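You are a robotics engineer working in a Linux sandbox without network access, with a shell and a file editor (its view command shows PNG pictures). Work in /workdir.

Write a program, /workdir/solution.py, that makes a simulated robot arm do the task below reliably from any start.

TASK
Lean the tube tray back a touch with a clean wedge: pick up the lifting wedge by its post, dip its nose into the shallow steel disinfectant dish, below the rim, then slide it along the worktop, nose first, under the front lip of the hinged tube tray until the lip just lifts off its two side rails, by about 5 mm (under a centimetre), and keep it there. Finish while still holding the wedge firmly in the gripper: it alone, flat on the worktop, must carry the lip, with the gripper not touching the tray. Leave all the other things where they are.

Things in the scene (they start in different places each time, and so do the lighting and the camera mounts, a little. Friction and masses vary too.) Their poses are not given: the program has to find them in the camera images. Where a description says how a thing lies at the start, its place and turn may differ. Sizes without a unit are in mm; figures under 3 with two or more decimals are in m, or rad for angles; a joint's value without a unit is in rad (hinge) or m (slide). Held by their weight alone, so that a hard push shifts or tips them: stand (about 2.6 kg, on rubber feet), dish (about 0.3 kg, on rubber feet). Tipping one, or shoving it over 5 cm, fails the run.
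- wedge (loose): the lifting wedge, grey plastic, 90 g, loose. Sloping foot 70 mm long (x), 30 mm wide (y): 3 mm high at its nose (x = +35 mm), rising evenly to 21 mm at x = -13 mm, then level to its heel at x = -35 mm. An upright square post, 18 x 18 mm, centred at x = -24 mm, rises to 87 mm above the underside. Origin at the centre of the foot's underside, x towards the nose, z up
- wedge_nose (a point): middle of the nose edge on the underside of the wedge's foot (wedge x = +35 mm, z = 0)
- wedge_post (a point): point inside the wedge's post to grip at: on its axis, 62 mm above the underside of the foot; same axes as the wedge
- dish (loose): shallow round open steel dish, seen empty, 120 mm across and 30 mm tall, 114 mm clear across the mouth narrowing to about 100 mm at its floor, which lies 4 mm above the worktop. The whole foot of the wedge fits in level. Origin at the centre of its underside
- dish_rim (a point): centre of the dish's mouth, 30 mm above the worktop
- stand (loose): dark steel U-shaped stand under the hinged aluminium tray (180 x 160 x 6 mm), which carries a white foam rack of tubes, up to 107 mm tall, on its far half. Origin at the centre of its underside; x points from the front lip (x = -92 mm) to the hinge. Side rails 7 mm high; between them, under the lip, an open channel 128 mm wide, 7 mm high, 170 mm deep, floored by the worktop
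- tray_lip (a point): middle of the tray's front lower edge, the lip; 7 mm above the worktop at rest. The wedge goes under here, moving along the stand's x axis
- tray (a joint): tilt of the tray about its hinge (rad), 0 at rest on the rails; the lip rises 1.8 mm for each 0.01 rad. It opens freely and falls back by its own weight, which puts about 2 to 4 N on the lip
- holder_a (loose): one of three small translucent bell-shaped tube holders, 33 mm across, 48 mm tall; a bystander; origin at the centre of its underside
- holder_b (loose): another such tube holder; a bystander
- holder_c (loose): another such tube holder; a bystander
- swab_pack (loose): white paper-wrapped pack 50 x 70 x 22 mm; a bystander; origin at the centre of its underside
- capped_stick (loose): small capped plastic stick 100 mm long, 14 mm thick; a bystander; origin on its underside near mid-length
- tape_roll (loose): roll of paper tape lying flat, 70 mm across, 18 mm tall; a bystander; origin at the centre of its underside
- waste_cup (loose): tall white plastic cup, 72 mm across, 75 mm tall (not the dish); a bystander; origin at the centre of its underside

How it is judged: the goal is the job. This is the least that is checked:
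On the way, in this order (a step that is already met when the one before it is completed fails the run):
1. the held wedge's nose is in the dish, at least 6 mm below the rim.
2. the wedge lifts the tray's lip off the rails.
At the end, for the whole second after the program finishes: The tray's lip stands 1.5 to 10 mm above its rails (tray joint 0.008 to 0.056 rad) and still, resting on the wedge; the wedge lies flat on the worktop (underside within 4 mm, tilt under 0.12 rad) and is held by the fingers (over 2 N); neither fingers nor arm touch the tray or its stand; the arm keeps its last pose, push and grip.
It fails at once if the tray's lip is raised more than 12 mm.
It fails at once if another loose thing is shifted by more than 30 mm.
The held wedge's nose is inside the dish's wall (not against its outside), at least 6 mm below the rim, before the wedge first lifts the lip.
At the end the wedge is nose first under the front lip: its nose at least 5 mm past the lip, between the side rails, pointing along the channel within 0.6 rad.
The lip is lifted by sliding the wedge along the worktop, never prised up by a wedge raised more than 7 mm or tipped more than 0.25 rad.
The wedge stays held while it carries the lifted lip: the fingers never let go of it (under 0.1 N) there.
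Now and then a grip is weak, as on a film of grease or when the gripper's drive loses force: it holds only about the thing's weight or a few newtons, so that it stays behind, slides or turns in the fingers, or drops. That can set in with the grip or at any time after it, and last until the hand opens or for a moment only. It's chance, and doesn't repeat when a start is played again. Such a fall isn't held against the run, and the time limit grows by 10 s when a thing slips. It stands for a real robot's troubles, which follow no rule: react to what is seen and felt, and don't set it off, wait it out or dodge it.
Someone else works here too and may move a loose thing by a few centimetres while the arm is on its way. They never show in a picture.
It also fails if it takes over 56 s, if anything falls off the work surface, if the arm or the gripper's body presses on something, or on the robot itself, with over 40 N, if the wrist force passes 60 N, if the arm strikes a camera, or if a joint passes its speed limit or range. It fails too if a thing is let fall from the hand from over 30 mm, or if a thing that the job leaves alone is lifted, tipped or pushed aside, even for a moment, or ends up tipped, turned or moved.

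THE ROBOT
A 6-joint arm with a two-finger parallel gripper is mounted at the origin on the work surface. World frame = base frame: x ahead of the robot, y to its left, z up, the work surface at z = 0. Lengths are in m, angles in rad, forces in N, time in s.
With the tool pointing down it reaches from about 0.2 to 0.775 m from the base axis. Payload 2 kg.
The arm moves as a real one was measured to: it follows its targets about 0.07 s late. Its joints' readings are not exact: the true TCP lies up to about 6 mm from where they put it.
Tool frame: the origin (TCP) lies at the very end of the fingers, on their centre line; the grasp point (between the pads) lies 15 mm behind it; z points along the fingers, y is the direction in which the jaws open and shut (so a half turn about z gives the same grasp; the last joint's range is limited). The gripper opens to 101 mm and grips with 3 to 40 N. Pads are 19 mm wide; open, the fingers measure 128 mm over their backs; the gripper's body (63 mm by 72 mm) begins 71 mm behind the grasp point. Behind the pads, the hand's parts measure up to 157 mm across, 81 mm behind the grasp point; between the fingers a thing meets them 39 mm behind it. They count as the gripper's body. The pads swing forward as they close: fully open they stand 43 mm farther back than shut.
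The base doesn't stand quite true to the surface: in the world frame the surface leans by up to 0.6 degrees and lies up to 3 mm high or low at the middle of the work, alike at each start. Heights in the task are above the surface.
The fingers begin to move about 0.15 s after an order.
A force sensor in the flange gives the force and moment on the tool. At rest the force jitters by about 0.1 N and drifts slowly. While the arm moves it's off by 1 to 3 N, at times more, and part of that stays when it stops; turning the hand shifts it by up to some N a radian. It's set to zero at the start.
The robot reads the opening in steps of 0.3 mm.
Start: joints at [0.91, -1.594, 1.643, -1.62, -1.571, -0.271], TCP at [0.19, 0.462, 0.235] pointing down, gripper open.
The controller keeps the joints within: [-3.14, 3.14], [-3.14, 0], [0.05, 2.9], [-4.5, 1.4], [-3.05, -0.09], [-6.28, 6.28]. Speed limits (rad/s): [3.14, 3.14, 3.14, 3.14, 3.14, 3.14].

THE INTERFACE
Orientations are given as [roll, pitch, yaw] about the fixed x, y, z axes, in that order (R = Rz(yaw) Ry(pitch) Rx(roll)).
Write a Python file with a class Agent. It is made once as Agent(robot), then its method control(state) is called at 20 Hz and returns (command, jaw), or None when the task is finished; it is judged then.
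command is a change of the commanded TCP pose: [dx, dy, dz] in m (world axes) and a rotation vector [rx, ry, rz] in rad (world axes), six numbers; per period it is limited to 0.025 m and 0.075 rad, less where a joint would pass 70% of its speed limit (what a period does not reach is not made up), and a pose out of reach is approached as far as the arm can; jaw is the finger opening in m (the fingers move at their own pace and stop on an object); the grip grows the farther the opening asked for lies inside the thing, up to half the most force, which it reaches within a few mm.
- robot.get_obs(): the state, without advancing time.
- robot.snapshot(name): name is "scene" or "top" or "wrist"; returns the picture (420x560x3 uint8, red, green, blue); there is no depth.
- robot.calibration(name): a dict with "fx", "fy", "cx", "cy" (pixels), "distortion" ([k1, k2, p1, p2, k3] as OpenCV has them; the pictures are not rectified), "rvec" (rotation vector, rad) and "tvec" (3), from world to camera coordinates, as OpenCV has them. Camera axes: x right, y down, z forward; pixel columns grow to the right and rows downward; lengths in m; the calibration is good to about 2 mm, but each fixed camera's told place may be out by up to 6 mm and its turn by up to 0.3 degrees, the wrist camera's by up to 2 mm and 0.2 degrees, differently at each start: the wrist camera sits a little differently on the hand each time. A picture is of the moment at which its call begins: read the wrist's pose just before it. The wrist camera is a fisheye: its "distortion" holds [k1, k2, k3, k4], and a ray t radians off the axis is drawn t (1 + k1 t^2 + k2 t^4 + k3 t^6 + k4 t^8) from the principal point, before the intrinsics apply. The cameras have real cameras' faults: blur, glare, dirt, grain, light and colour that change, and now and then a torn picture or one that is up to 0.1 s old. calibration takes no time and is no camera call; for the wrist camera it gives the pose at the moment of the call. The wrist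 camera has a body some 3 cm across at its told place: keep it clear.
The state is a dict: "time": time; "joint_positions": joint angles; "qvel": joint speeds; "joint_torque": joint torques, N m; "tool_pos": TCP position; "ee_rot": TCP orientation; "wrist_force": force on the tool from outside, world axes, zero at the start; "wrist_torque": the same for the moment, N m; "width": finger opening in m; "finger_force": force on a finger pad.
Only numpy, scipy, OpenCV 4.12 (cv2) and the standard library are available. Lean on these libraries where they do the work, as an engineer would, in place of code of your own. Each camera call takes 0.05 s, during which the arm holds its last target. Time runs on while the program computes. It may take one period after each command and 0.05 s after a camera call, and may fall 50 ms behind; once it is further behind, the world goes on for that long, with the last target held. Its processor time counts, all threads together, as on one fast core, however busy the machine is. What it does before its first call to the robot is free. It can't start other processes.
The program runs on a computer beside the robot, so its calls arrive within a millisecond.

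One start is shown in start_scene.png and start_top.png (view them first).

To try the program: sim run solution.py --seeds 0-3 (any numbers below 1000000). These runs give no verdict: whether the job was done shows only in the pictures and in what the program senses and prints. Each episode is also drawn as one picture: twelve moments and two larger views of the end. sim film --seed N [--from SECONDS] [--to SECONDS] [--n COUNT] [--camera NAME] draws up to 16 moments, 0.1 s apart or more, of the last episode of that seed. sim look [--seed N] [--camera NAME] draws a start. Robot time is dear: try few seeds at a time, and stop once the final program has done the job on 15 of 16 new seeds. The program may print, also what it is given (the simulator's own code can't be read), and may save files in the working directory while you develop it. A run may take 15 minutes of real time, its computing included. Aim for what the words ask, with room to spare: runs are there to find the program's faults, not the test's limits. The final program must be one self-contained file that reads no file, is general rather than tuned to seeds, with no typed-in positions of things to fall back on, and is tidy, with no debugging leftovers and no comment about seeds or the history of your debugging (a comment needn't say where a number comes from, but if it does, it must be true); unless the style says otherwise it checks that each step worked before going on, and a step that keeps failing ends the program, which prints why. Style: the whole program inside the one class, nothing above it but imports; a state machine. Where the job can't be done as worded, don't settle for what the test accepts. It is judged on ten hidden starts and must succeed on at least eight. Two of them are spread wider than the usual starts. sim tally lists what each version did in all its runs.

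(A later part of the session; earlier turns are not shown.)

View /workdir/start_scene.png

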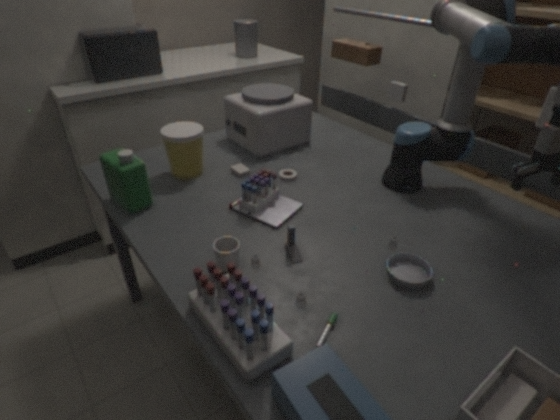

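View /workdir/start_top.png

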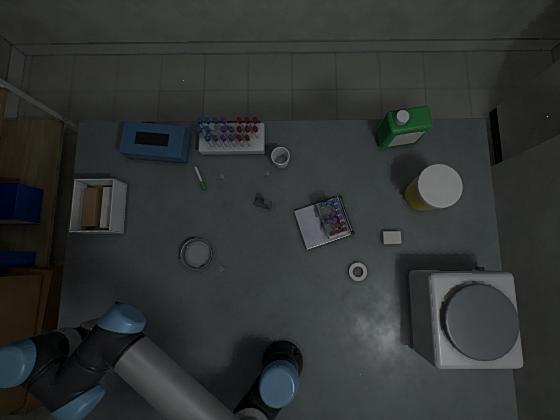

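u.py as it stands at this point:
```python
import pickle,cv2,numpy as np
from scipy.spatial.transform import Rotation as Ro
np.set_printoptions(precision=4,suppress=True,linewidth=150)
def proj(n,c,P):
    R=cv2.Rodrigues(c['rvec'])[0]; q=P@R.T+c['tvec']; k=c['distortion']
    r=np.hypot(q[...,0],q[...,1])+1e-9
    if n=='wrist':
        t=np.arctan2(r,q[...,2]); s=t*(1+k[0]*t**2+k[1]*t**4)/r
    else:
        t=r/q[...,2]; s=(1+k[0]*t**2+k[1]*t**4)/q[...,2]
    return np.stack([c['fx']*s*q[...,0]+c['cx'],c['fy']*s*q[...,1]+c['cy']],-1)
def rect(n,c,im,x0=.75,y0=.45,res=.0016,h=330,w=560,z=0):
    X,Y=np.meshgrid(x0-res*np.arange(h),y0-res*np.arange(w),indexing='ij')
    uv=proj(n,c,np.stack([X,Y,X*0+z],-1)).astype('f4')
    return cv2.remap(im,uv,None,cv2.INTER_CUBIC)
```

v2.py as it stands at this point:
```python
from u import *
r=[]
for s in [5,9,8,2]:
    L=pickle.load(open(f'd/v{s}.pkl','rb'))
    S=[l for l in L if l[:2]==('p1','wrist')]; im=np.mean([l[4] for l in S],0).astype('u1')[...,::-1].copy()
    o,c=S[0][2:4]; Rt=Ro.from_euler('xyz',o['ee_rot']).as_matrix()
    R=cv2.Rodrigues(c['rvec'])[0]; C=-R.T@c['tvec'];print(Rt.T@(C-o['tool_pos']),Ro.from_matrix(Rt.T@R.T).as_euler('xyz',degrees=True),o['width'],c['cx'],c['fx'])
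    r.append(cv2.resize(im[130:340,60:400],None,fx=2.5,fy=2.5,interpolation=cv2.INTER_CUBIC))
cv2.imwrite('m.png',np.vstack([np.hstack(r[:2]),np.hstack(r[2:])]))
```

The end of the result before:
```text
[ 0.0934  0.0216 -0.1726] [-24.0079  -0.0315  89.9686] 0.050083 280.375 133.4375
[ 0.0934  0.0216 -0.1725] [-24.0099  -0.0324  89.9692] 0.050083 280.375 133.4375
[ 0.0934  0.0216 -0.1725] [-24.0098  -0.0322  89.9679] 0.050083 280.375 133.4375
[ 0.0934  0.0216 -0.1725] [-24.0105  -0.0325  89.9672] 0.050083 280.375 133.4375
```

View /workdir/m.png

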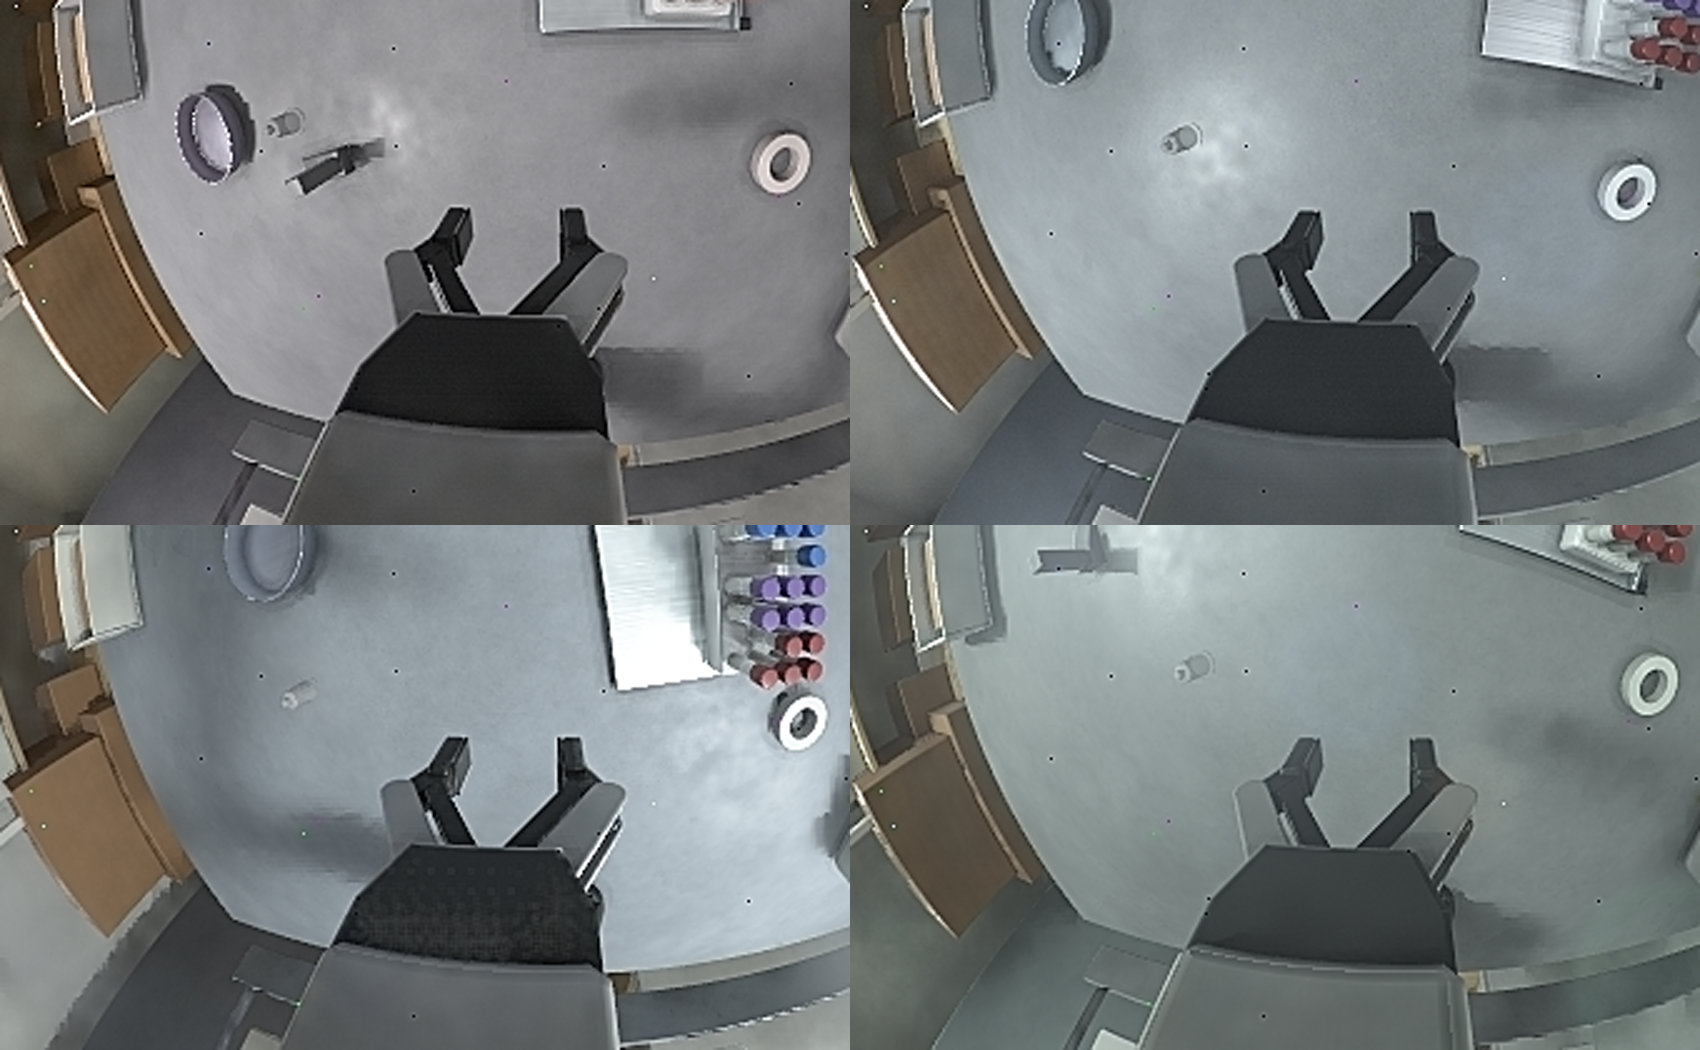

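```bash
cd /workdir; cat > per.py <<'E'
import itertools
from types import SimpleNamespace

import cv2
import numpy as np
from scipy.spatial.transform import Rotation


class Agent:
    #PERCEPTION
    # ------------------------------------------------------------ edge models
    # A pose is [x, y, z, roll, pitch, yaw] in the world frame.

    @staticmethod
    def edge_model(edges, spacing, solid=None):
        """Samples edges (start, end, normals of the two faces); `solid` is a box that hides what is behind it."""
        rows = []
        for a, b, n1, n2 in edges:
            a, b = np.array(a) / 1000, np.array(b) / 1000
            count = max(1, round(np.linalg.norm(b - a) / spacing))
            rows += [(a + (b - a) * (i + 0.5) / count, (b - a) / count, n1, n2) for i in range(count)]
        points, steps, n1, n2 = np.array(rows, np.float32).transpose(1, 0, 2)
        solid = None if solid is None else np.array(solid, np.float32) / 1000
        return SimpleNamespace(points=points, steps=steps, n1=n1, n2=n2, solid=solid)

    def wedge_model(self, spacing):
        up, down, front, back, ramp = (0, 0, 1), (0, 0, -1), (1, 0, 0), (-1, 0, 0), (0.35, 0, 0.94)
        edges = [((35, -15, 2), (35, 15, 2), ramp, front),
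                 ((-13, -15, 21), (-13, 15, 21), ramp, up),
                 ((-35, -15, 21), (-35, 15, 21), up, back),
                 ((-35, -15, 0), (-35, 15, 0), down, back),
                 ((-15, -9, 87), (-15, 9, 87), up, front),
                 ((-33, -9, 87), (-33, 9, 87), up, back)]
        for s in (-1, 1):
            side = (0, s, 0)
            edges += [((35, 15 * s, 3), (-13, 15 * s, 21), ramp, side),
                      ((-13, 15 * s, 21), (-35, 15 * s, 21), up, side),
                      ((35, 15 * s, 0), (-35, 15 * s, 0), down, side),
                      ((-35, 15 * s, 0), (-35, 15 * s, 21), back, side),
                      ((-15, 9 * s, 21), (-15, 9 * s, 87), front, side),
                      ((-33, 9 * s, 21), (-33, 9 * s, 87), back, side),
                      ((-15, 9 * s, 87), (-33, 9 * s, 87), up, side)]
        return self.edge_model(edges, spacing, solid=((-32.5, -8.5, 0), (-15.5, 8.5, 86.5)))

    def ring_model(self, radius, height, spacing):
        corners = [(radius * np.cos(a), radius * np.sin(a), height) for a in np.linspace(0, 2 * np.pi, 33)]
        return self.edge_model([(a, b, (0, 0, 1), (0, 0, 1)) for a, b in zip(corners, corners[1:])], spacing)

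    def tray_model(self, spacing):
        """The tray's outline, with the origin on the worktop under the middle of the lip."""
        up = (0, 0, 1)
        edges = [((0, -80, 12), (0, 80, 12), up, up),
                 ((0, -80, 12), (170, -80, 12), up, up),
                 ((0, 80, 12), (170, 80, 12), up, up)]
        return self.edge_model(edges, spacing, solid=((95, -70, 0), (165, 70, 100)))

    # ---------------------------------------------------------------- cameras

    def look(self, name, frames=3):
        """A view: the median of a few pictures, its calibration and its field of edge directions."""
        obs, cal = self.robot.get_obs(), self.robot.calibration(name)
        pictures = [self.robot.snapshot(name) for _ in range(frames)]
        image = pictures[0]
        if frames == 3:
            a, b, c = pictures
            image = np.maximum(np.minimum(a, b), np.minimum(np.maximum(a, b), c))
        rot = cv2.Rodrigues(np.asarray(cal["rvec"], float))[0]
        view = SimpleNamespace(cal=cal, fisheye=name == "wrist", image=image, rot=rot.astype(np.float32),
                               centre=(-rot.T @ cal["tvec"]).astype(np.float32), fields={})
        grey = image.astype(np.float32).mean(axis=2)
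        around = np.ones((3, 3), np.uint8)
        around[1, 1] = 0
        grey = np.clip(grey, cv2.erode(grey, around), cv2.dilate(grey, around))  # removes dead pixels
        view.grey = np.log(cv2.GaussianBlur(grey, (0, 0), 0.6) + 10)
        gx, gy = (cv2.Scharr(view.grey, cv2.CV_32F, i, 1 - i, scale=1 / 32) for i in (1, 0))
        size = cv2.magnitude(gx, gy) + 1e-6
        knee = max(0.02, 3 * float(np.median(size[100:300:2, 150:400:2])))
        view.free = self.beside_hand(view, obs) if view.fisheye else np.ones_like(grey)
        gain = view.free / (size * (size + knee))
        view.field = cv2.merge([(gx * gx - gy * gy) * gain, 2 * gx * gy * gain, view.free])
        return view

    def beside_hand(self, view, obs):
        """1 where the wrist picture shows the scene, 0 where it shows the hand."""
        half = obs["width"] / 2
        back = 0.043 * (obs["width"] / 0.101) ** 2.5
        parts = [[(x, y, z) for x in (-0.034, 0.034) for y in (-0.038, 0.038) for z in (-0.086, -0.2)]]
        for s in (-1, 1):
            pad = [(x, s * y, -back - z) for x in (-0.011, 0.011) for y in (half, half + 0.013) for z in (0, 0.032)]
            link = [(x, s * y, -0.09) for x in (-0.016, 0.016) for y in (0.005, 0.045)]
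            knuckle = [(x, s * (half + 0.028), -back - 0.04) for x in (-0.016, 0.016)]
            parts += [pad, pad[1::2] + link + knuckle]
        free = np.ones(view.image.shape[:2], np.float32)
        tool = Rotation.from_euler("xyz", obs["ee_rot"])
        for part in parts:
            pixels = self.project(view, tool.apply(part) + obs["tool_pos"])
            cv2.fillConvexPoly(free, cv2.convexHull(np.rint(pixels).astype(np.int32)), 0)
        return cv2.erode(free, np.ones((3, 3), np.uint8))

    @staticmethod
    def project(view, points):
        cal = view.cal
        q = (np.asarray(points, np.float32) - view.centre) @ view.rot.T
        x, y, z = q[..., 0], q[..., 1], q[..., 2]
        r = np.sqrt(x * x + y * y) + 1e-9
        t = np.arctan2(r, z) if view.fisheye else r / np.maximum(z, 0.01)
        k1, k2 = map(float, cal["distortion"][:2])
        t2 = t * t
        scale = t * (1 + t2 * (k1 + k2 * t2)) / r
        return np.stack([float(cal["fx"]) * scale * x + float(cal["cx"]),
                         float(cal["fy"]) * scale * y + float(cal["cy"])], axis=-1)

    @staticmethod
    def sample(image, pixels):
        return cv2.remap(image, pixels, None, cv2.INTER_LINEAR)

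    # --------------------------------------------------------------- matching

    def match(self, model, poses, views, blur=0.0):
        """For each pose, how well the model's visible edges lie on edges of the views (about 0 to 1)."""
        poses = np.atleast_2d(poses).astype(np.float32)
        if len(poses) > 2000:
            return np.concatenate([self.match(model, part, views, blur)
                                   for part in np.array_split(poses, len(poses) // 1000)])
        turn = Rotation.from_euler("xyz", poses[:, 3:]).as_matrix().astype(np.float32)
        points = model.points @ turn.transpose(0, 2, 1) + poses[:, None, :3]
        half_steps = 0.5 * model.steps @ turn.transpose(0, 2, 1)
        total = 0
        for view in views:
            if blur not in view.fields:
                view.fields[blur] = cv2.GaussianBlur(view.field, (0, 0), blur) if blur else view.field
            a, b = self.project(view, points - half_steps), self.project(view, points + half_steps)
            field = self.sample(view.fields[blur], (a + b) / 2)
            du, dv = (b - a).transpose(2, 0, 1)
            length = np.sqrt(du * du + dv * dv) + 1e-6
            along = (field[..., 0] * (dv * dv - du * du) - field[..., 1] * 2 * du * dv) / length
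            seen = self.visible(model, ((view.centre - poses[:, None, :3]) @ turn)[:, 0])
            total += (along * seen).sum(1) / ((length * seen * (0.3 + 0.7 * field[..., 2])).sum(1) + 5)
        return total / len(views)

    @staticmethod
    def visible(model, eyes):
        """Which edge points are seen from each eye (given in the model's frame)."""
        seen = False
        for normal in (model.n1, model.n2):
            seen = seen | (eyes @ normal.T > (model.points * normal).sum(1))
        if model.solid is not None:
            enter, leave = 0, 1
            for k in range(3):
                start = model.points[:, k]
                ray = 1 / (eyes[:, k, None] - start + 1e-9)
                t0, t1 = (model.solid[0, k] - start) * ray, (model.solid[1, k] - start) * ray
                enter, leave = np.maximum(enter, np.minimum(t0, t1)), np.minimum(leave, np.maximum(t0, t1))
            seen = seen & (enter > leave)
        return seen

    @staticmethod
    def grid(pose, reach, step, yaws=(0,)):
        shifts = np.arange(-round(reach / step), round(reach / step) + 1) * step
        return pose + np.array([(x, y, 0, 0, 0, yaw) for x in shifts for y in shifts for yaw in yaws])

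    def refine(self, model, pose, views, steps, blurs=(1.5, 0.8, 0.0)):
        """Pattern search from `pose` with the given first step per pose component (0: fixed)."""
        moves = np.array(list(itertools.product(*[(0, -s, s) if s else (0,) for s in steps])))
        for level, blur in enumerate(blurs + blurs[-1:]):
            for _ in range(5):
                poses = pose + moves / 2 ** level
                scores = self.match(model, poses, views, blur)
                best = int(scores.argmax())
                pose = poses[best]
                if best == 0:
                    break
        return pose, float(scores[best])

    def search(self, model, poses, views, steps, blur=1.5, keep=3):
        """Refines the best few unlike poses of a set; returns (pose, score) pairs, best first."""
        scores = self.match(model, poses, views, blur)
        found = []
        for _ in range(keep):
            pose = poses[scores.argmax()]
            found.append(self.refine(model, pose, views, steps))
            alike = ((np.linalg.norm(poses[:, :3] - pose[:3], axis=1) < 0.015)
                     & (np.cos(poses[:, 3:] - pose[3:]).min(axis=1) > 0.85))
            scores[alike] = -1
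        return sorted(found, key=lambda pair: -pair[1])

    # ----------------------------------------------------------------- survey

    def floor_grid(self, step):
        """Points of the worktop ahead of the robot, and which of them are within reach."""
        x, y = np.meshgrid(np.arange(0.1, 0.8, step), np.arange(-0.7, 0.7, step), indexing="ij")
        return np.stack([x, y, 0 * x], axis=-1), (np.hypot(x, y) > 0.22) & (np.hypot(x, y) < 0.8)

    @staticmethod
    def peaks(points, heat, count, size):
        heat = heat.astype(np.float32)
        top = (heat >= cv2.dilate(heat, np.ones((size, size), np.uint8))) & (heat > 0)
        return points[top][np.argsort(-heat[top])[:count]]

    def find_tray(self, top, views):
        """Tries the tray's outline in all directions around each cluster of red and purple caps."""
        points, reach = self.floor_grid(0.005)
        colour = self.sample(top.image, self.project(top, points + (0, 0, 0.1))).astype(np.float32) + 5
        red, green, blue = cv2.split(colour / np.median(colour[reach], axis=0).astype(np.float32))
        caps = (red > 1.2 * green) & (blue > 0.75 * green)
        heat = cv2.GaussianBlur(caps.astype(np.float32), (0, 0), 5) * reach
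        poses = []
        for spot in self.peaks(points, heat, 3, 21):
            for yaw in np.arange(0, 2 * np.pi, 0.1):
                lip = spot + Rotation.from_euler("z", yaw).apply(-self.CAPS)
                poses.append(self.grid(np.r_[lip, 0, 0, yaw], 0.018, 0.006))
        return self.search(self.tray_coarse, np.concatenate(poses), views, (0.003, 0.003, 0, 0, 0, 0.03), keep=2)[0]

    def find_ring(self, model, views):
        points, reach = self.floor_grid(0.007)
        poses = np.pad(points[reach], ((0, 0), (0, 3)))
        return self.search(model, poses, views, (0.003, 0.003, 0, 0, 0, 0))[0]

    def post_spots(self, views, count):
        """Places where every view shows something small standing upright."""
        points, reach = self.floor_grid(0.004)
        heat = reach.astype(np.float32)
        for view in views:
            edges = cv2.GaussianBlur(cv2.magnitude(view.field[..., 0], view.field[..., 1]), (0, 0), 2)
            edges = np.maximum(edges - np.median(edges[100:300, 150:400]), 0.01)
            column = [self.sample(edges, self.project(view, points + (0, 0, z))) for z in (0.01, 0.04, 0.07)]
            heat *= np.minimum(np.min(column, axis=0), 0.3) + 0.1 * np.mean(column, axis=0)
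        return points, heat
    #END
    CAPS=np.array([.13,-.02,0])
    def __init__(self, robot):
        self.robot=robot
        self.wedge_coarse,self.wedge_fine=self.wedge_model(.012),self.wedge_model(.004)
        self.tray_coarse,self.tray_fine=self.tray_model(.015),self.tray_model(.005)
        self.dish_model=self.ring_model(58.5,30,.012); self.cup_model=self.ring_model(35,75,.012)
E
cat > t.py <<'E'
from u import *
import time,sys
cv2.setNumThreads(1)
class Fake:
    def set(s,S): s.S=S; s.i=0
    def get_obs(s): return s.S[0][2]
    def calibration(s,n): return s.S[0][3]
    def snapshot(s,n): s.i+=1; return s.S[(s.i-1)%len(s.S)][4]
def getview(A,L,tag,n,fr=3):
    A.robot.set([l for l in L if l[:2]==(tag,n)]); return A.look(n,fr)
def draw(A,v,items,box=None,f=3,mask=False):
    im=v.image[...,::-1].astype('f4'); im=np.clip(im*max(1,120/np.median(im[100:300,150:400])),0,255).astype('u1')
    if mask: im[...,0][v.free==0]=160
    im=cv2.resize(im,None,fx=f,fy=f,interpolation=cv2.INTER_CUBIC)
    for m,p,col in items:
        R=Ro.from_euler('xyz',p[3:]).as_matrix()
        vis=A.visible(m,((v.centre-p[:3])@R)[None])[0]
        for q in A.project(v,m.points@R.T+p[:3])[vis]:
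            cv2.circle(im,tuple(np.rint((q+.5)*f-.5).astype(int).tolist()),1 if f>2 else 0,col,-1)
    if box is not None:
        c=np.rint(A.project(v,box[0])*f).astype(int); h=box[1]
        im=cv2.copyMakeBorder(im,h,h,h,h,0); c=np.clip(c,0,[560*f-1,420*f-1])
        im=im[c[1]:c[1]+2*h,c[0]:c[0]+2*h]
    return im
E
cat > t1.py <<'E'
from t import *
from per import Agent
A=Agent(Fake()); rows=[]
for s in [1,2,5,6,8,9,11,12]:
    L=pickle.load(open(f'd/v{s}.pkl','rb'))
    t0=time.process_time()
    top,sc,w0,w1=[getview(A,L,*k) for k in [('start','top'),('start','scene'),('p0','wrist'),('p1','wrist')]]
    t1=time.process_time()
    tr=A.find_tray(top,[top,w0]); t2=time.process_time()
    d=A.find_ring(A.dish_model,[top,w0]); t3=time.process_time()
    cup=A.find_ring(A.cup_model,[top,w0,sc]); t4=time.process_time()
    pts,heat=A.post_spots([top,sc,w0],10)
    loc=(pts-tr[0][:3])@Ro.from_euler('z',tr[0][5]).as_matrix()
    heat[(loc[...,0]>-.02)&(loc[...,0]<.21)&(abs(loc[...,1])<.1)]=0
    heat[np.linalg.norm(pts-d[0][:3],axis=-1)<.07]=0
    sp=A.peaks(pts,heat,16,9)
    poses=np.concatenate([A.grid(np.r_[p+.024*np.array([np.cos(y),np.sin(y),0]),0,0,y],.01,.005) for p in sp for y in np.arange(0,6.28,.35)])
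    ws=A.search(A.wedge_coarse,poses,[top,sc,w0],(.003,.003,0,0,0,.12),blur=1.0,keep=6); t5=time.process_time()
    print(s,'t',np.diff([t0,t1,t2,t3,t4,t5]),'\n tray',tr,'\n dish',d,'\n cup',cup, 'rank',np.linalg.norm(sp-ws[0][0][:3],axis=1).argmin())
    for w in ws: print('   ',w)
    it=[(A.tray_fine,tr[0],(0,0,255)),(A.dish_model,d[0],(0,0,255)),(A.cup_model,cup[0],(0,0,255)),(A.wedge_coarse,ws[0][0],(0,255,255))]
    rows.append(draw(A,w0,it,f=3,mask=True)[150:850,450:1350])
rows=[cv2.resize(r,None,fx=.7,fy=.7,interpolation=cv2.INTER_AREA) for r in rows]; rows.append(rows[0]*0)
cv2.imwrite('m.png',np.vstack([np.hstack(rows[i:i+3]) for i in (0,3,6)]))
E
OMP_NUM_THREADS=1 python3 t1.py
```

View /workdir/m.png

```text
1 t [0.0305 0.0526 0.0782 0.1036 0.1461] 
 tray (array([ 0.565 , -0.1279,  0.    ,  0.    ,  0.    ,  4.5488]), 0.7250431776046753) 
 dish (array([0.5675, 0.0859, 0.    , 0.    , 0.    , 0.    ]), 0.49428850412368774) 
 cup (array([ 0.7556, -0.0436,  0.    ,  0.    ,  0.    ,  0.    ]), 0.46249058842658997) rank 0
    (array([0.5636, 0.4068, 0.    , 0.    , 0.    , 2.83  ]), 0.31493857502937317)
    (array([ 0.3075, -0.6884,  0.    ,  0.    ,  0.    ,  1.645 ]), 0.2693606913089752)
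    (array([ 0.3075, -0.6884,  0.    ,  0.    ,  0.    ,  1.645 ]), 0.2693606913089752)
    (array([ 0.3271, -0.6371,  0.    ,  0.    ,  0.    ,  1.415 ]), 0.25852346420288086)
    (array([ 0.3217, -0.6515,  0.    ,  0.    ,  0.    ,  1.43  ]), 0.24520714581012726)
    (array([ 0.3273, -0.6013,  0.    ,  0.    ,  0.    ,  1.43  ]), 0.23636309802532196)
2 t [0.0269 0.0721 0.0796 0.1044 0.1372] 
 tray (array([ 0.5856, -0.0703,  0.    ,  0.    ,  0.    ,  4.475 ]), 0.6339702606201172) 
 dish (array([0.6145, 0.1468, 0.    , 0.    , 0.    , 0.    ]), 0.5036237835884094) 
 cup (array([0.755 , 0.0023, 0.    , 0.    , 0.    , 0.    ]), 0.5407558083534241) rank 8
    (array([ 0.3004, -0.5028,  0.    ,  0.    ,  0.    ,  3.21  ]), 0.32046303153038025)
    (array([0.535, 0.353, 0.   , 0.   , 0.   , 0.32 ]), 0.3145224153995514)
    (array([0.5021, 0.6173, 0.    , 0.    , 0.    , 0.015 ]), 0.2576538622379303)
    (array([ 0.5045,  0.6334,  0.    ,  0.    ,  0.    , -0.03  ]), 0.25054773688316345)
    (array([ 0.3471, -0.676 ,  0.    ,  0.    ,  0.    ,  1.46  ]), 0.23220135271549225)
    (array([ 0.3442, -0.5873,  0.    ,  0.    ,  0.    ,  1.415 ]), 0.22741544246673584)
5 t [0.0232 0.0527 0.0803 0.1045 0.1476] 
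 tray (array([0.555 , 0.0122, 0.    , 0.    , 0.    , 4.7863]), 0.6587079763412476) 
 dish (array([0.4036, 0.4329, 0.    , 0.    , 0.    , 0.    ]), 0.7054358720779419) 
 cup (array([ 0.7823, -0.0715,  0.    ,  0.    ,  0.    ,  0.    ]), 0.478211909532547) rank 0
    (array([0.3538, 0.2557, 0.    , 0.    , 0.    , 1.69  ]), 0.40540871024131775)
    (array([0.3635, 0.2089, 0.    , 0.    , 0.    , 5.02  ]), 0.35348615050315857)
    (array([ 0.3372, -0.6581,  0.    ,  0.    ,  0.    ,  1.445 ]), 0.29678067564964294)
    (array([ 0.341 , -0.6182,  0.    ,  0.    ,  0.    ,  1.505 ]), 0.2897871732711792)
    (array([ 0.297 , -0.7145,  0.    ,  0.    ,  0.    ,  1.525 ]), 0.2807282507419586)
    (array([ 0.3011, -0.5003,  0.    ,  0.    ,  0.    ,  3.165 ]), 0.2563819885253906)
6 t [0.0232 0.0691 0.0795 0.1052 0.1542] 
 tray (array([ 0.5249, -0.1388,  0.    ,  0.    ,  0.    ,  4.505 ]), 0.6111342906951904) 
 dish (array([0.4789, 0.4171, 0.    , 0.    , 0.    , 0.    ]), 0.5202574729919434) 
 cup (array([ 0.7956, -0.0537,  0.    ,  0.    ,  0.    ,  0.    ]), 0.4205457270145416) rank 5
    (array([0.5861, 0.0497, 0.    , 0.    , 0.    , 5.435 ]), 0.32042041420936584)
    (array([ 0.322 , -0.6382,  0.    ,  0.    ,  0.    ,  1.43  ]), 0.2691524922847748)
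    (array([ 0.322 , -0.6382,  0.    ,  0.    ,  0.    ,  1.43  ]), 0.2691524922847748)
    (array([ 0.3218, -0.6356,  0.    ,  0.    ,  0.    ,  1.43  ]), 0.26740142703056335)
    (array([ 0.3185, -0.5986,  0.    ,  0.    ,  0.    ,  1.61  ]), 0.254073828458786)
    (array([ 0.3185, -0.6056,  0.    ,  0.    ,  0.    ,  1.595 ]), 0.25047025084495544)
8 t [0.0223 0.0679 0.0783 0.1035 0.1389] 
 tray (array([ 0.4281, -0.0537,  0.    ,  0.    ,  0.    ,  4.8762]), 0.8007928133010864) 
 dish (array([0.5165, 0.292 , 0.    , 0.    , 0.    , 0.    ]), 0.5653327703475952) 
 cup (array([ 0.7443, -0.0035,  0.    ,  0.    ,  0.    ,  0.    ]), 0.5106388926506042) rank 6
    (array([0.5701, 0.158 , 0.    , 0.    , 0.    , 5.05  ]), 0.3146967887878418)
    (array([ 0.6079, -0.5031,  0.    ,  0.    ,  0.    ,  0.375 ]), 0.30010661482810974)
    (array([ 0.6089, -0.5023,  0.    ,  0.    ,  0.    ,  0.38  ]), 0.2997411787509918)
    (array([ 0.5171,  0.6294,  0.    ,  0.    ,  0.    , -0.075 ]), 0.24610388278961182)
    (array([ 0.1239, -0.4262,  0.    ,  0.    ,  0.    ,  5.78  ]), 0.24480772018432617)
    (array([ 0.5104,  0.6155,  0.    ,  0.    ,  0.    , -0.015 ]), 0.22787712514400482)
9 t [0.0249 0.0495 0.0774 0.0996 0.1318] 
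 tray (array([ 0.539 , -0.0789,  0.    ,  0.    ,  0.    ,  4.6188]), 0.7499969005584717) 
 dish (array([0.5184, 0.3885, 0.    , 0.    , 0.    , 0.    ]), 0.5486006736755371) 
 cup (array([ 0.7464, -0.0559,  0.    ,  0.    ,  0.    ,  0.    ]), 0.5370989441871643) rank 0
    (array([0.5808, 0.1343, 0.    , 0.    , 0.    , 3.3   ]), 0.34120211005210876)
    (array([ 0.5063,  0.618 ,  0.    ,  0.    ,  0.    , -0.09  ]), 0.2640453577041626)
    (array([ 0.3004, -0.4983,  0.    ,  0.    ,  0.    ,  3.27  ]), 0.2542743682861328)
    (array([ 0.3003, -0.4983,  0.    ,  0.    ,  0.    ,  3.27  ]), 0.2541947364807129)
    (array([0.5083, 0.6338, 0.    , 0.    , 0.    , 0.    ]), 0.24817918241024017)
    (array([ 0.3408, -0.5806,  0.    ,  0.    ,  0.    ,  1.81  ]), 0.21261626482009888)
11 t [0.0214 0.0505 0.0774 0.1021 0.136 ] 
 tray (array([ 0.444 , -0.2285,  0.    ,  0.    ,  0.    ,  4.3538]), 0.545382559299469) 
 dish (array([0.5808, 0.3103, 0.    , 0.    , 0.    , 0.    ]), 0.5244454145431519) 
 cup (array([ 0.7923, -0.0276,  0.    ,  0.    ,  0.    ,  0.    ]), 0.4917592704296112) rank 3
    (array([0.5958, 0.178 , 0.    , 0.    , 0.    , 5.31  ]), 0.392678827047348)
    (array([0.8093, 0.1038, 0.    , 0.    , 0.    , 1.505 ]), 0.24165423214435577)
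    (array([0.6252, 0.2277, 0.    , 0.    , 0.    , 0.745 ]), 0.23452836275100708)
    (array([ 0.492 ,  0.6266,  0.    ,  0.    ,  0.    , -0.015 ]), 0.2322576642036438)
    (array([0.4979, 0.6396, 0.    , 0.    , 0.    , 0.215 ]), 0.22569459676742554)
    (array([0.4763, 0.6591, 0.    , 0.    , 0.    , 1.735 ]), 0.19486784934997559)
12 t [0.022  0.0662 0.0754 0.102  0.1429] 
 tray (array([ 0.5176, -0.1284,  0.    ,  0.    ,  0.    ,  4.7525]), 0.7911052703857422) 
 dish (array([0.49  , 0.1933, 0.    , 0.    , 0.    , 0.    ]), 0.6106454133987427) 
 cup (array([ 0.3524, -0.2546,  0.    ,  0.    ,  0.    ,  0.    ]), 0.3426469564437866) rank 12
    (array([ 0.3078, -0.6839,  0.    ,  0.    ,  0.    ,  1.555 ]), 0.30011653900146484)
    (array([ 0.3033, -0.6948,  0.    ,  0.    ,  0.    ,  1.555 ]), 0.2802673280239105)
    (array([0.505 , 0.6291, 0.    , 0.    , 0.    , 0.    ]), 0.28001901507377625)
    (array([ 0.2931, -0.4971,  0.    ,  0.    ,  0.    ,  3.165 ]), 0.2784985303878784)
    (array([0.4637, 0.4674, 0.    , 0.    , 0.    , 4.46  ]), 0.2650270462036133)
    (array([0.4681, 0.6599, 0.    , 0.    , 0.    , 1.69  ]), 0.23400337994098663)
```

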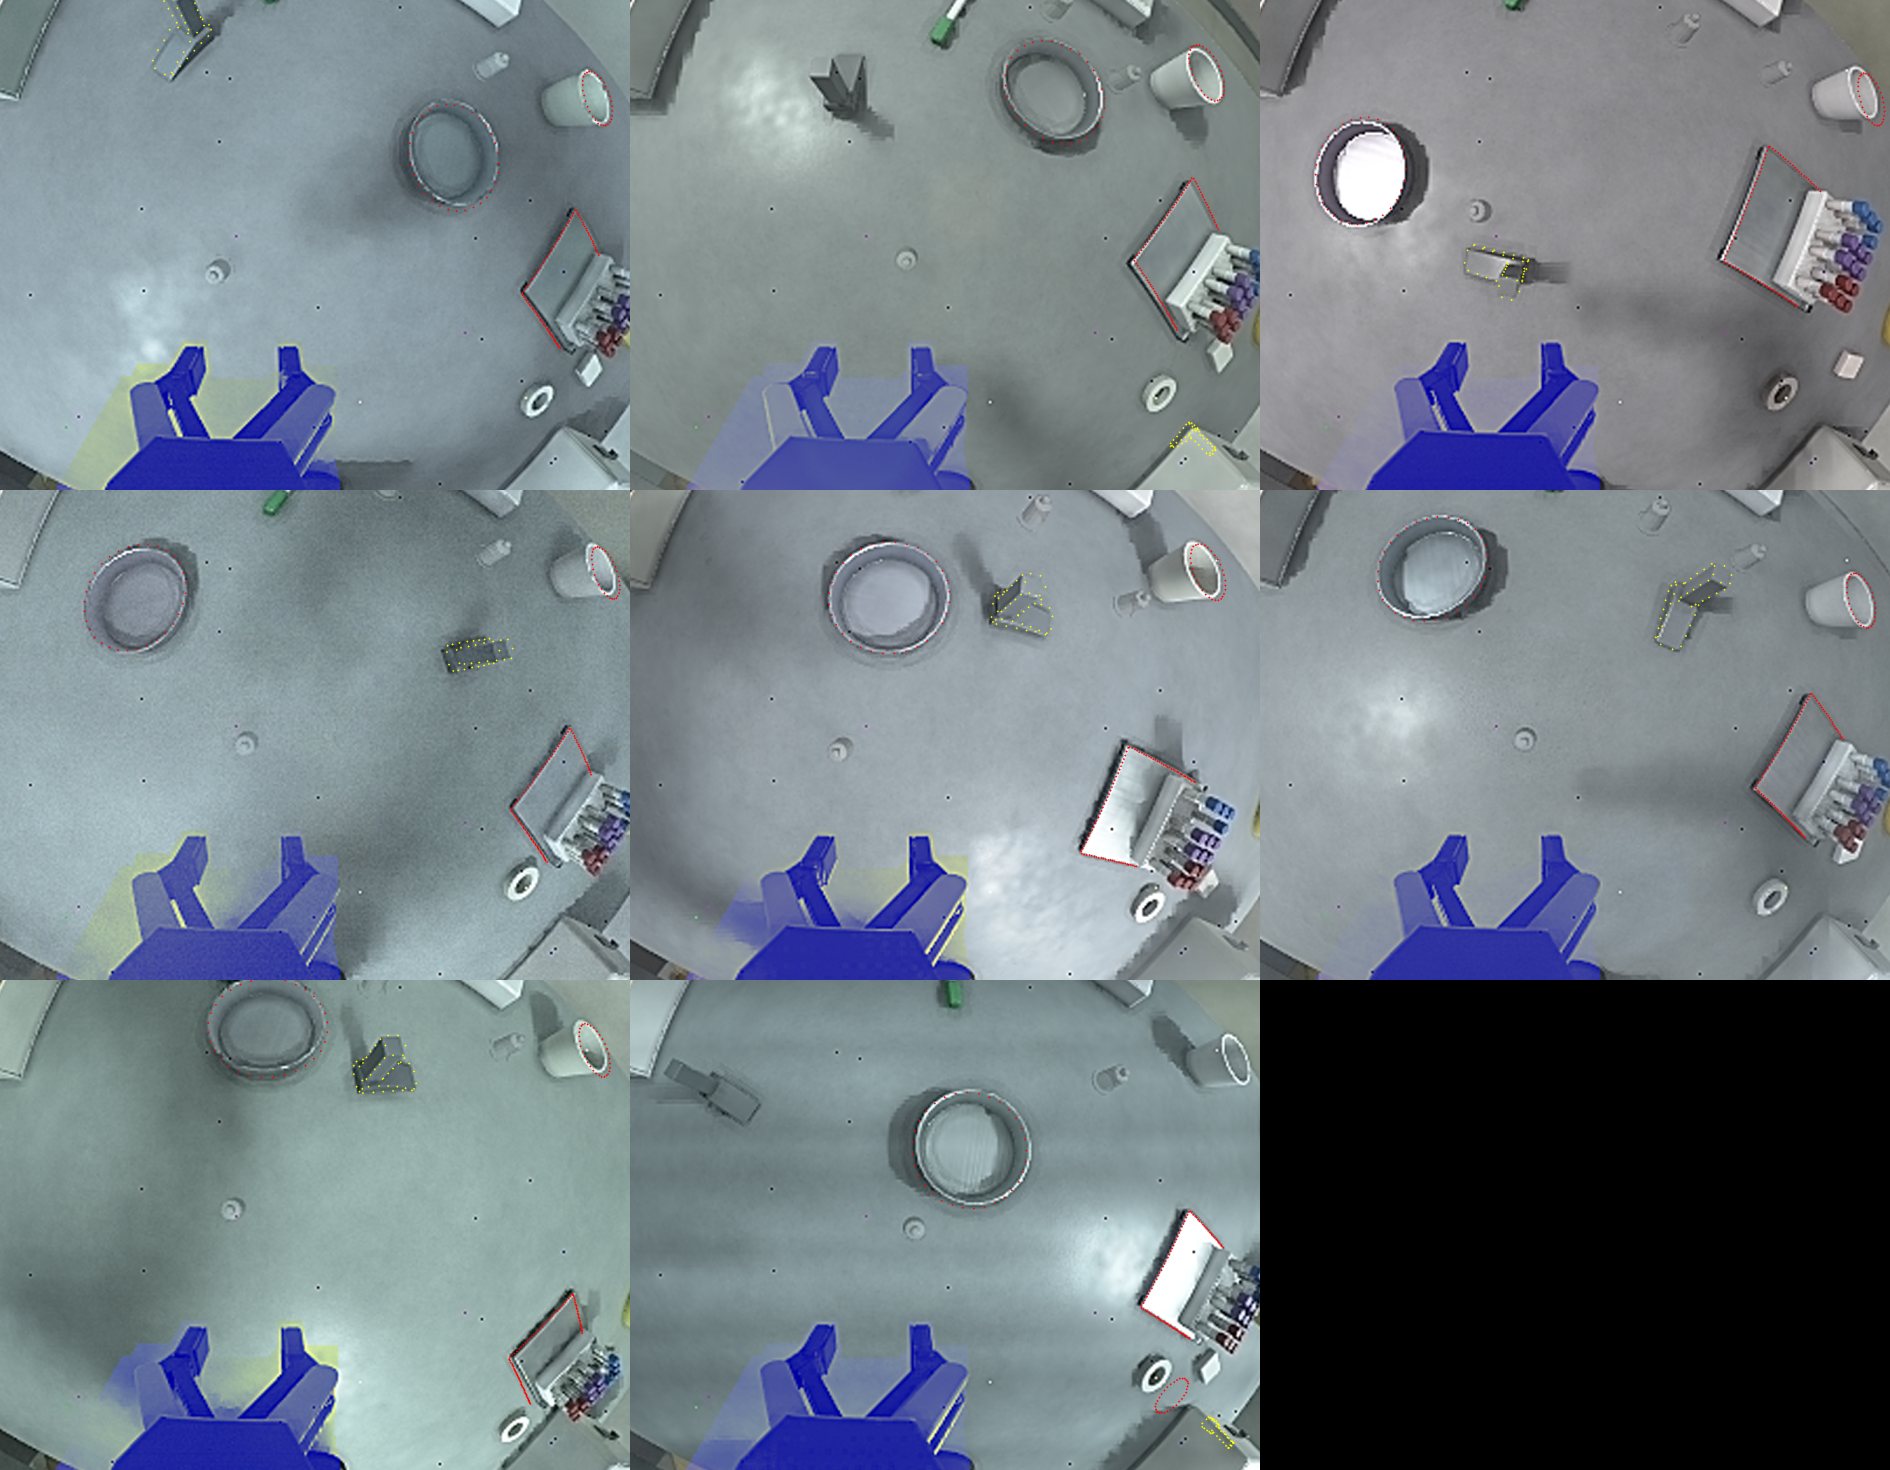

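```bash
cd /workdir; cat > t2.py <<'E'
from t import *
from per import Agent
A=Agent(Fake()); rows=[]
for s in [1,2,5,6,8,9,11,12]:
    L=pickle.load(open(f'd/v{s}.pkl','rb'))
    top,sc,w0,w1=[getview(A,L,*k) for k in [('start','top'),('start','scene'),('p0','wrist'),('p1','wrist')]]
    for v in (top,sc,w0):
        gx, gy = (cv2.Scharr(v.grey, cv2.CV_32F, i, 1 - i, scale=1 / 32) for i in (1, 0)); print(np.median(np.hypot(gx,gy)[100:300,150:400]).round(4),end=' ')
    pts,reach=A.floor_grid(.004)
    px=A.project(top,pts)
    col=np.log(A.sample(cv2.GaussianBlur(top.image,(0,0),1),px).astype('f4')+10)
    edge=A.sample(cv2.magnitude(*cv2.split(cv2.GaussianBlur(top.field,(0,0),1.0))[:2]),px)
    plain=(edge<.22).astype('u1')
    plain=cv2.morphologyEx(plain,cv2.MORPH_OPEN,np.ones((5,5),'u1'))
    n,lab,st,_=cv2.connectedComponentsWithStats(plain,connectivity=4)
    top_=lab==1+st[1:,4].argmax()
    bare=cv2.blur(top_.astype('f4'),(45,45))
    _,heat=A.post_spots([top,sc,w0],10)
    print(s)
    rows.append(np.hstack([np.clip(edge*400,0,255),top_*255,bare*255,np.clip(heat/heat.max()*255,0,255)])[::-1,::-1])
cv2.imwrite('m.png',np.vstack(rows).astype('u1'))
E
python3 t2.py
```

View /workdir/m.png

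```text
0.0094 0.0137 0.0078 1
0.0131 0.0109 0.0059 2
0.0081 0.0143 0.0081 5
0.0153 0.0097 0.0106 6
0.0097 0.0101 0.008 8
0.0146 0.011 0.007 9
0.0074 0.0137 0.0077 11
0.0074 0.0091 0.0097 12
```

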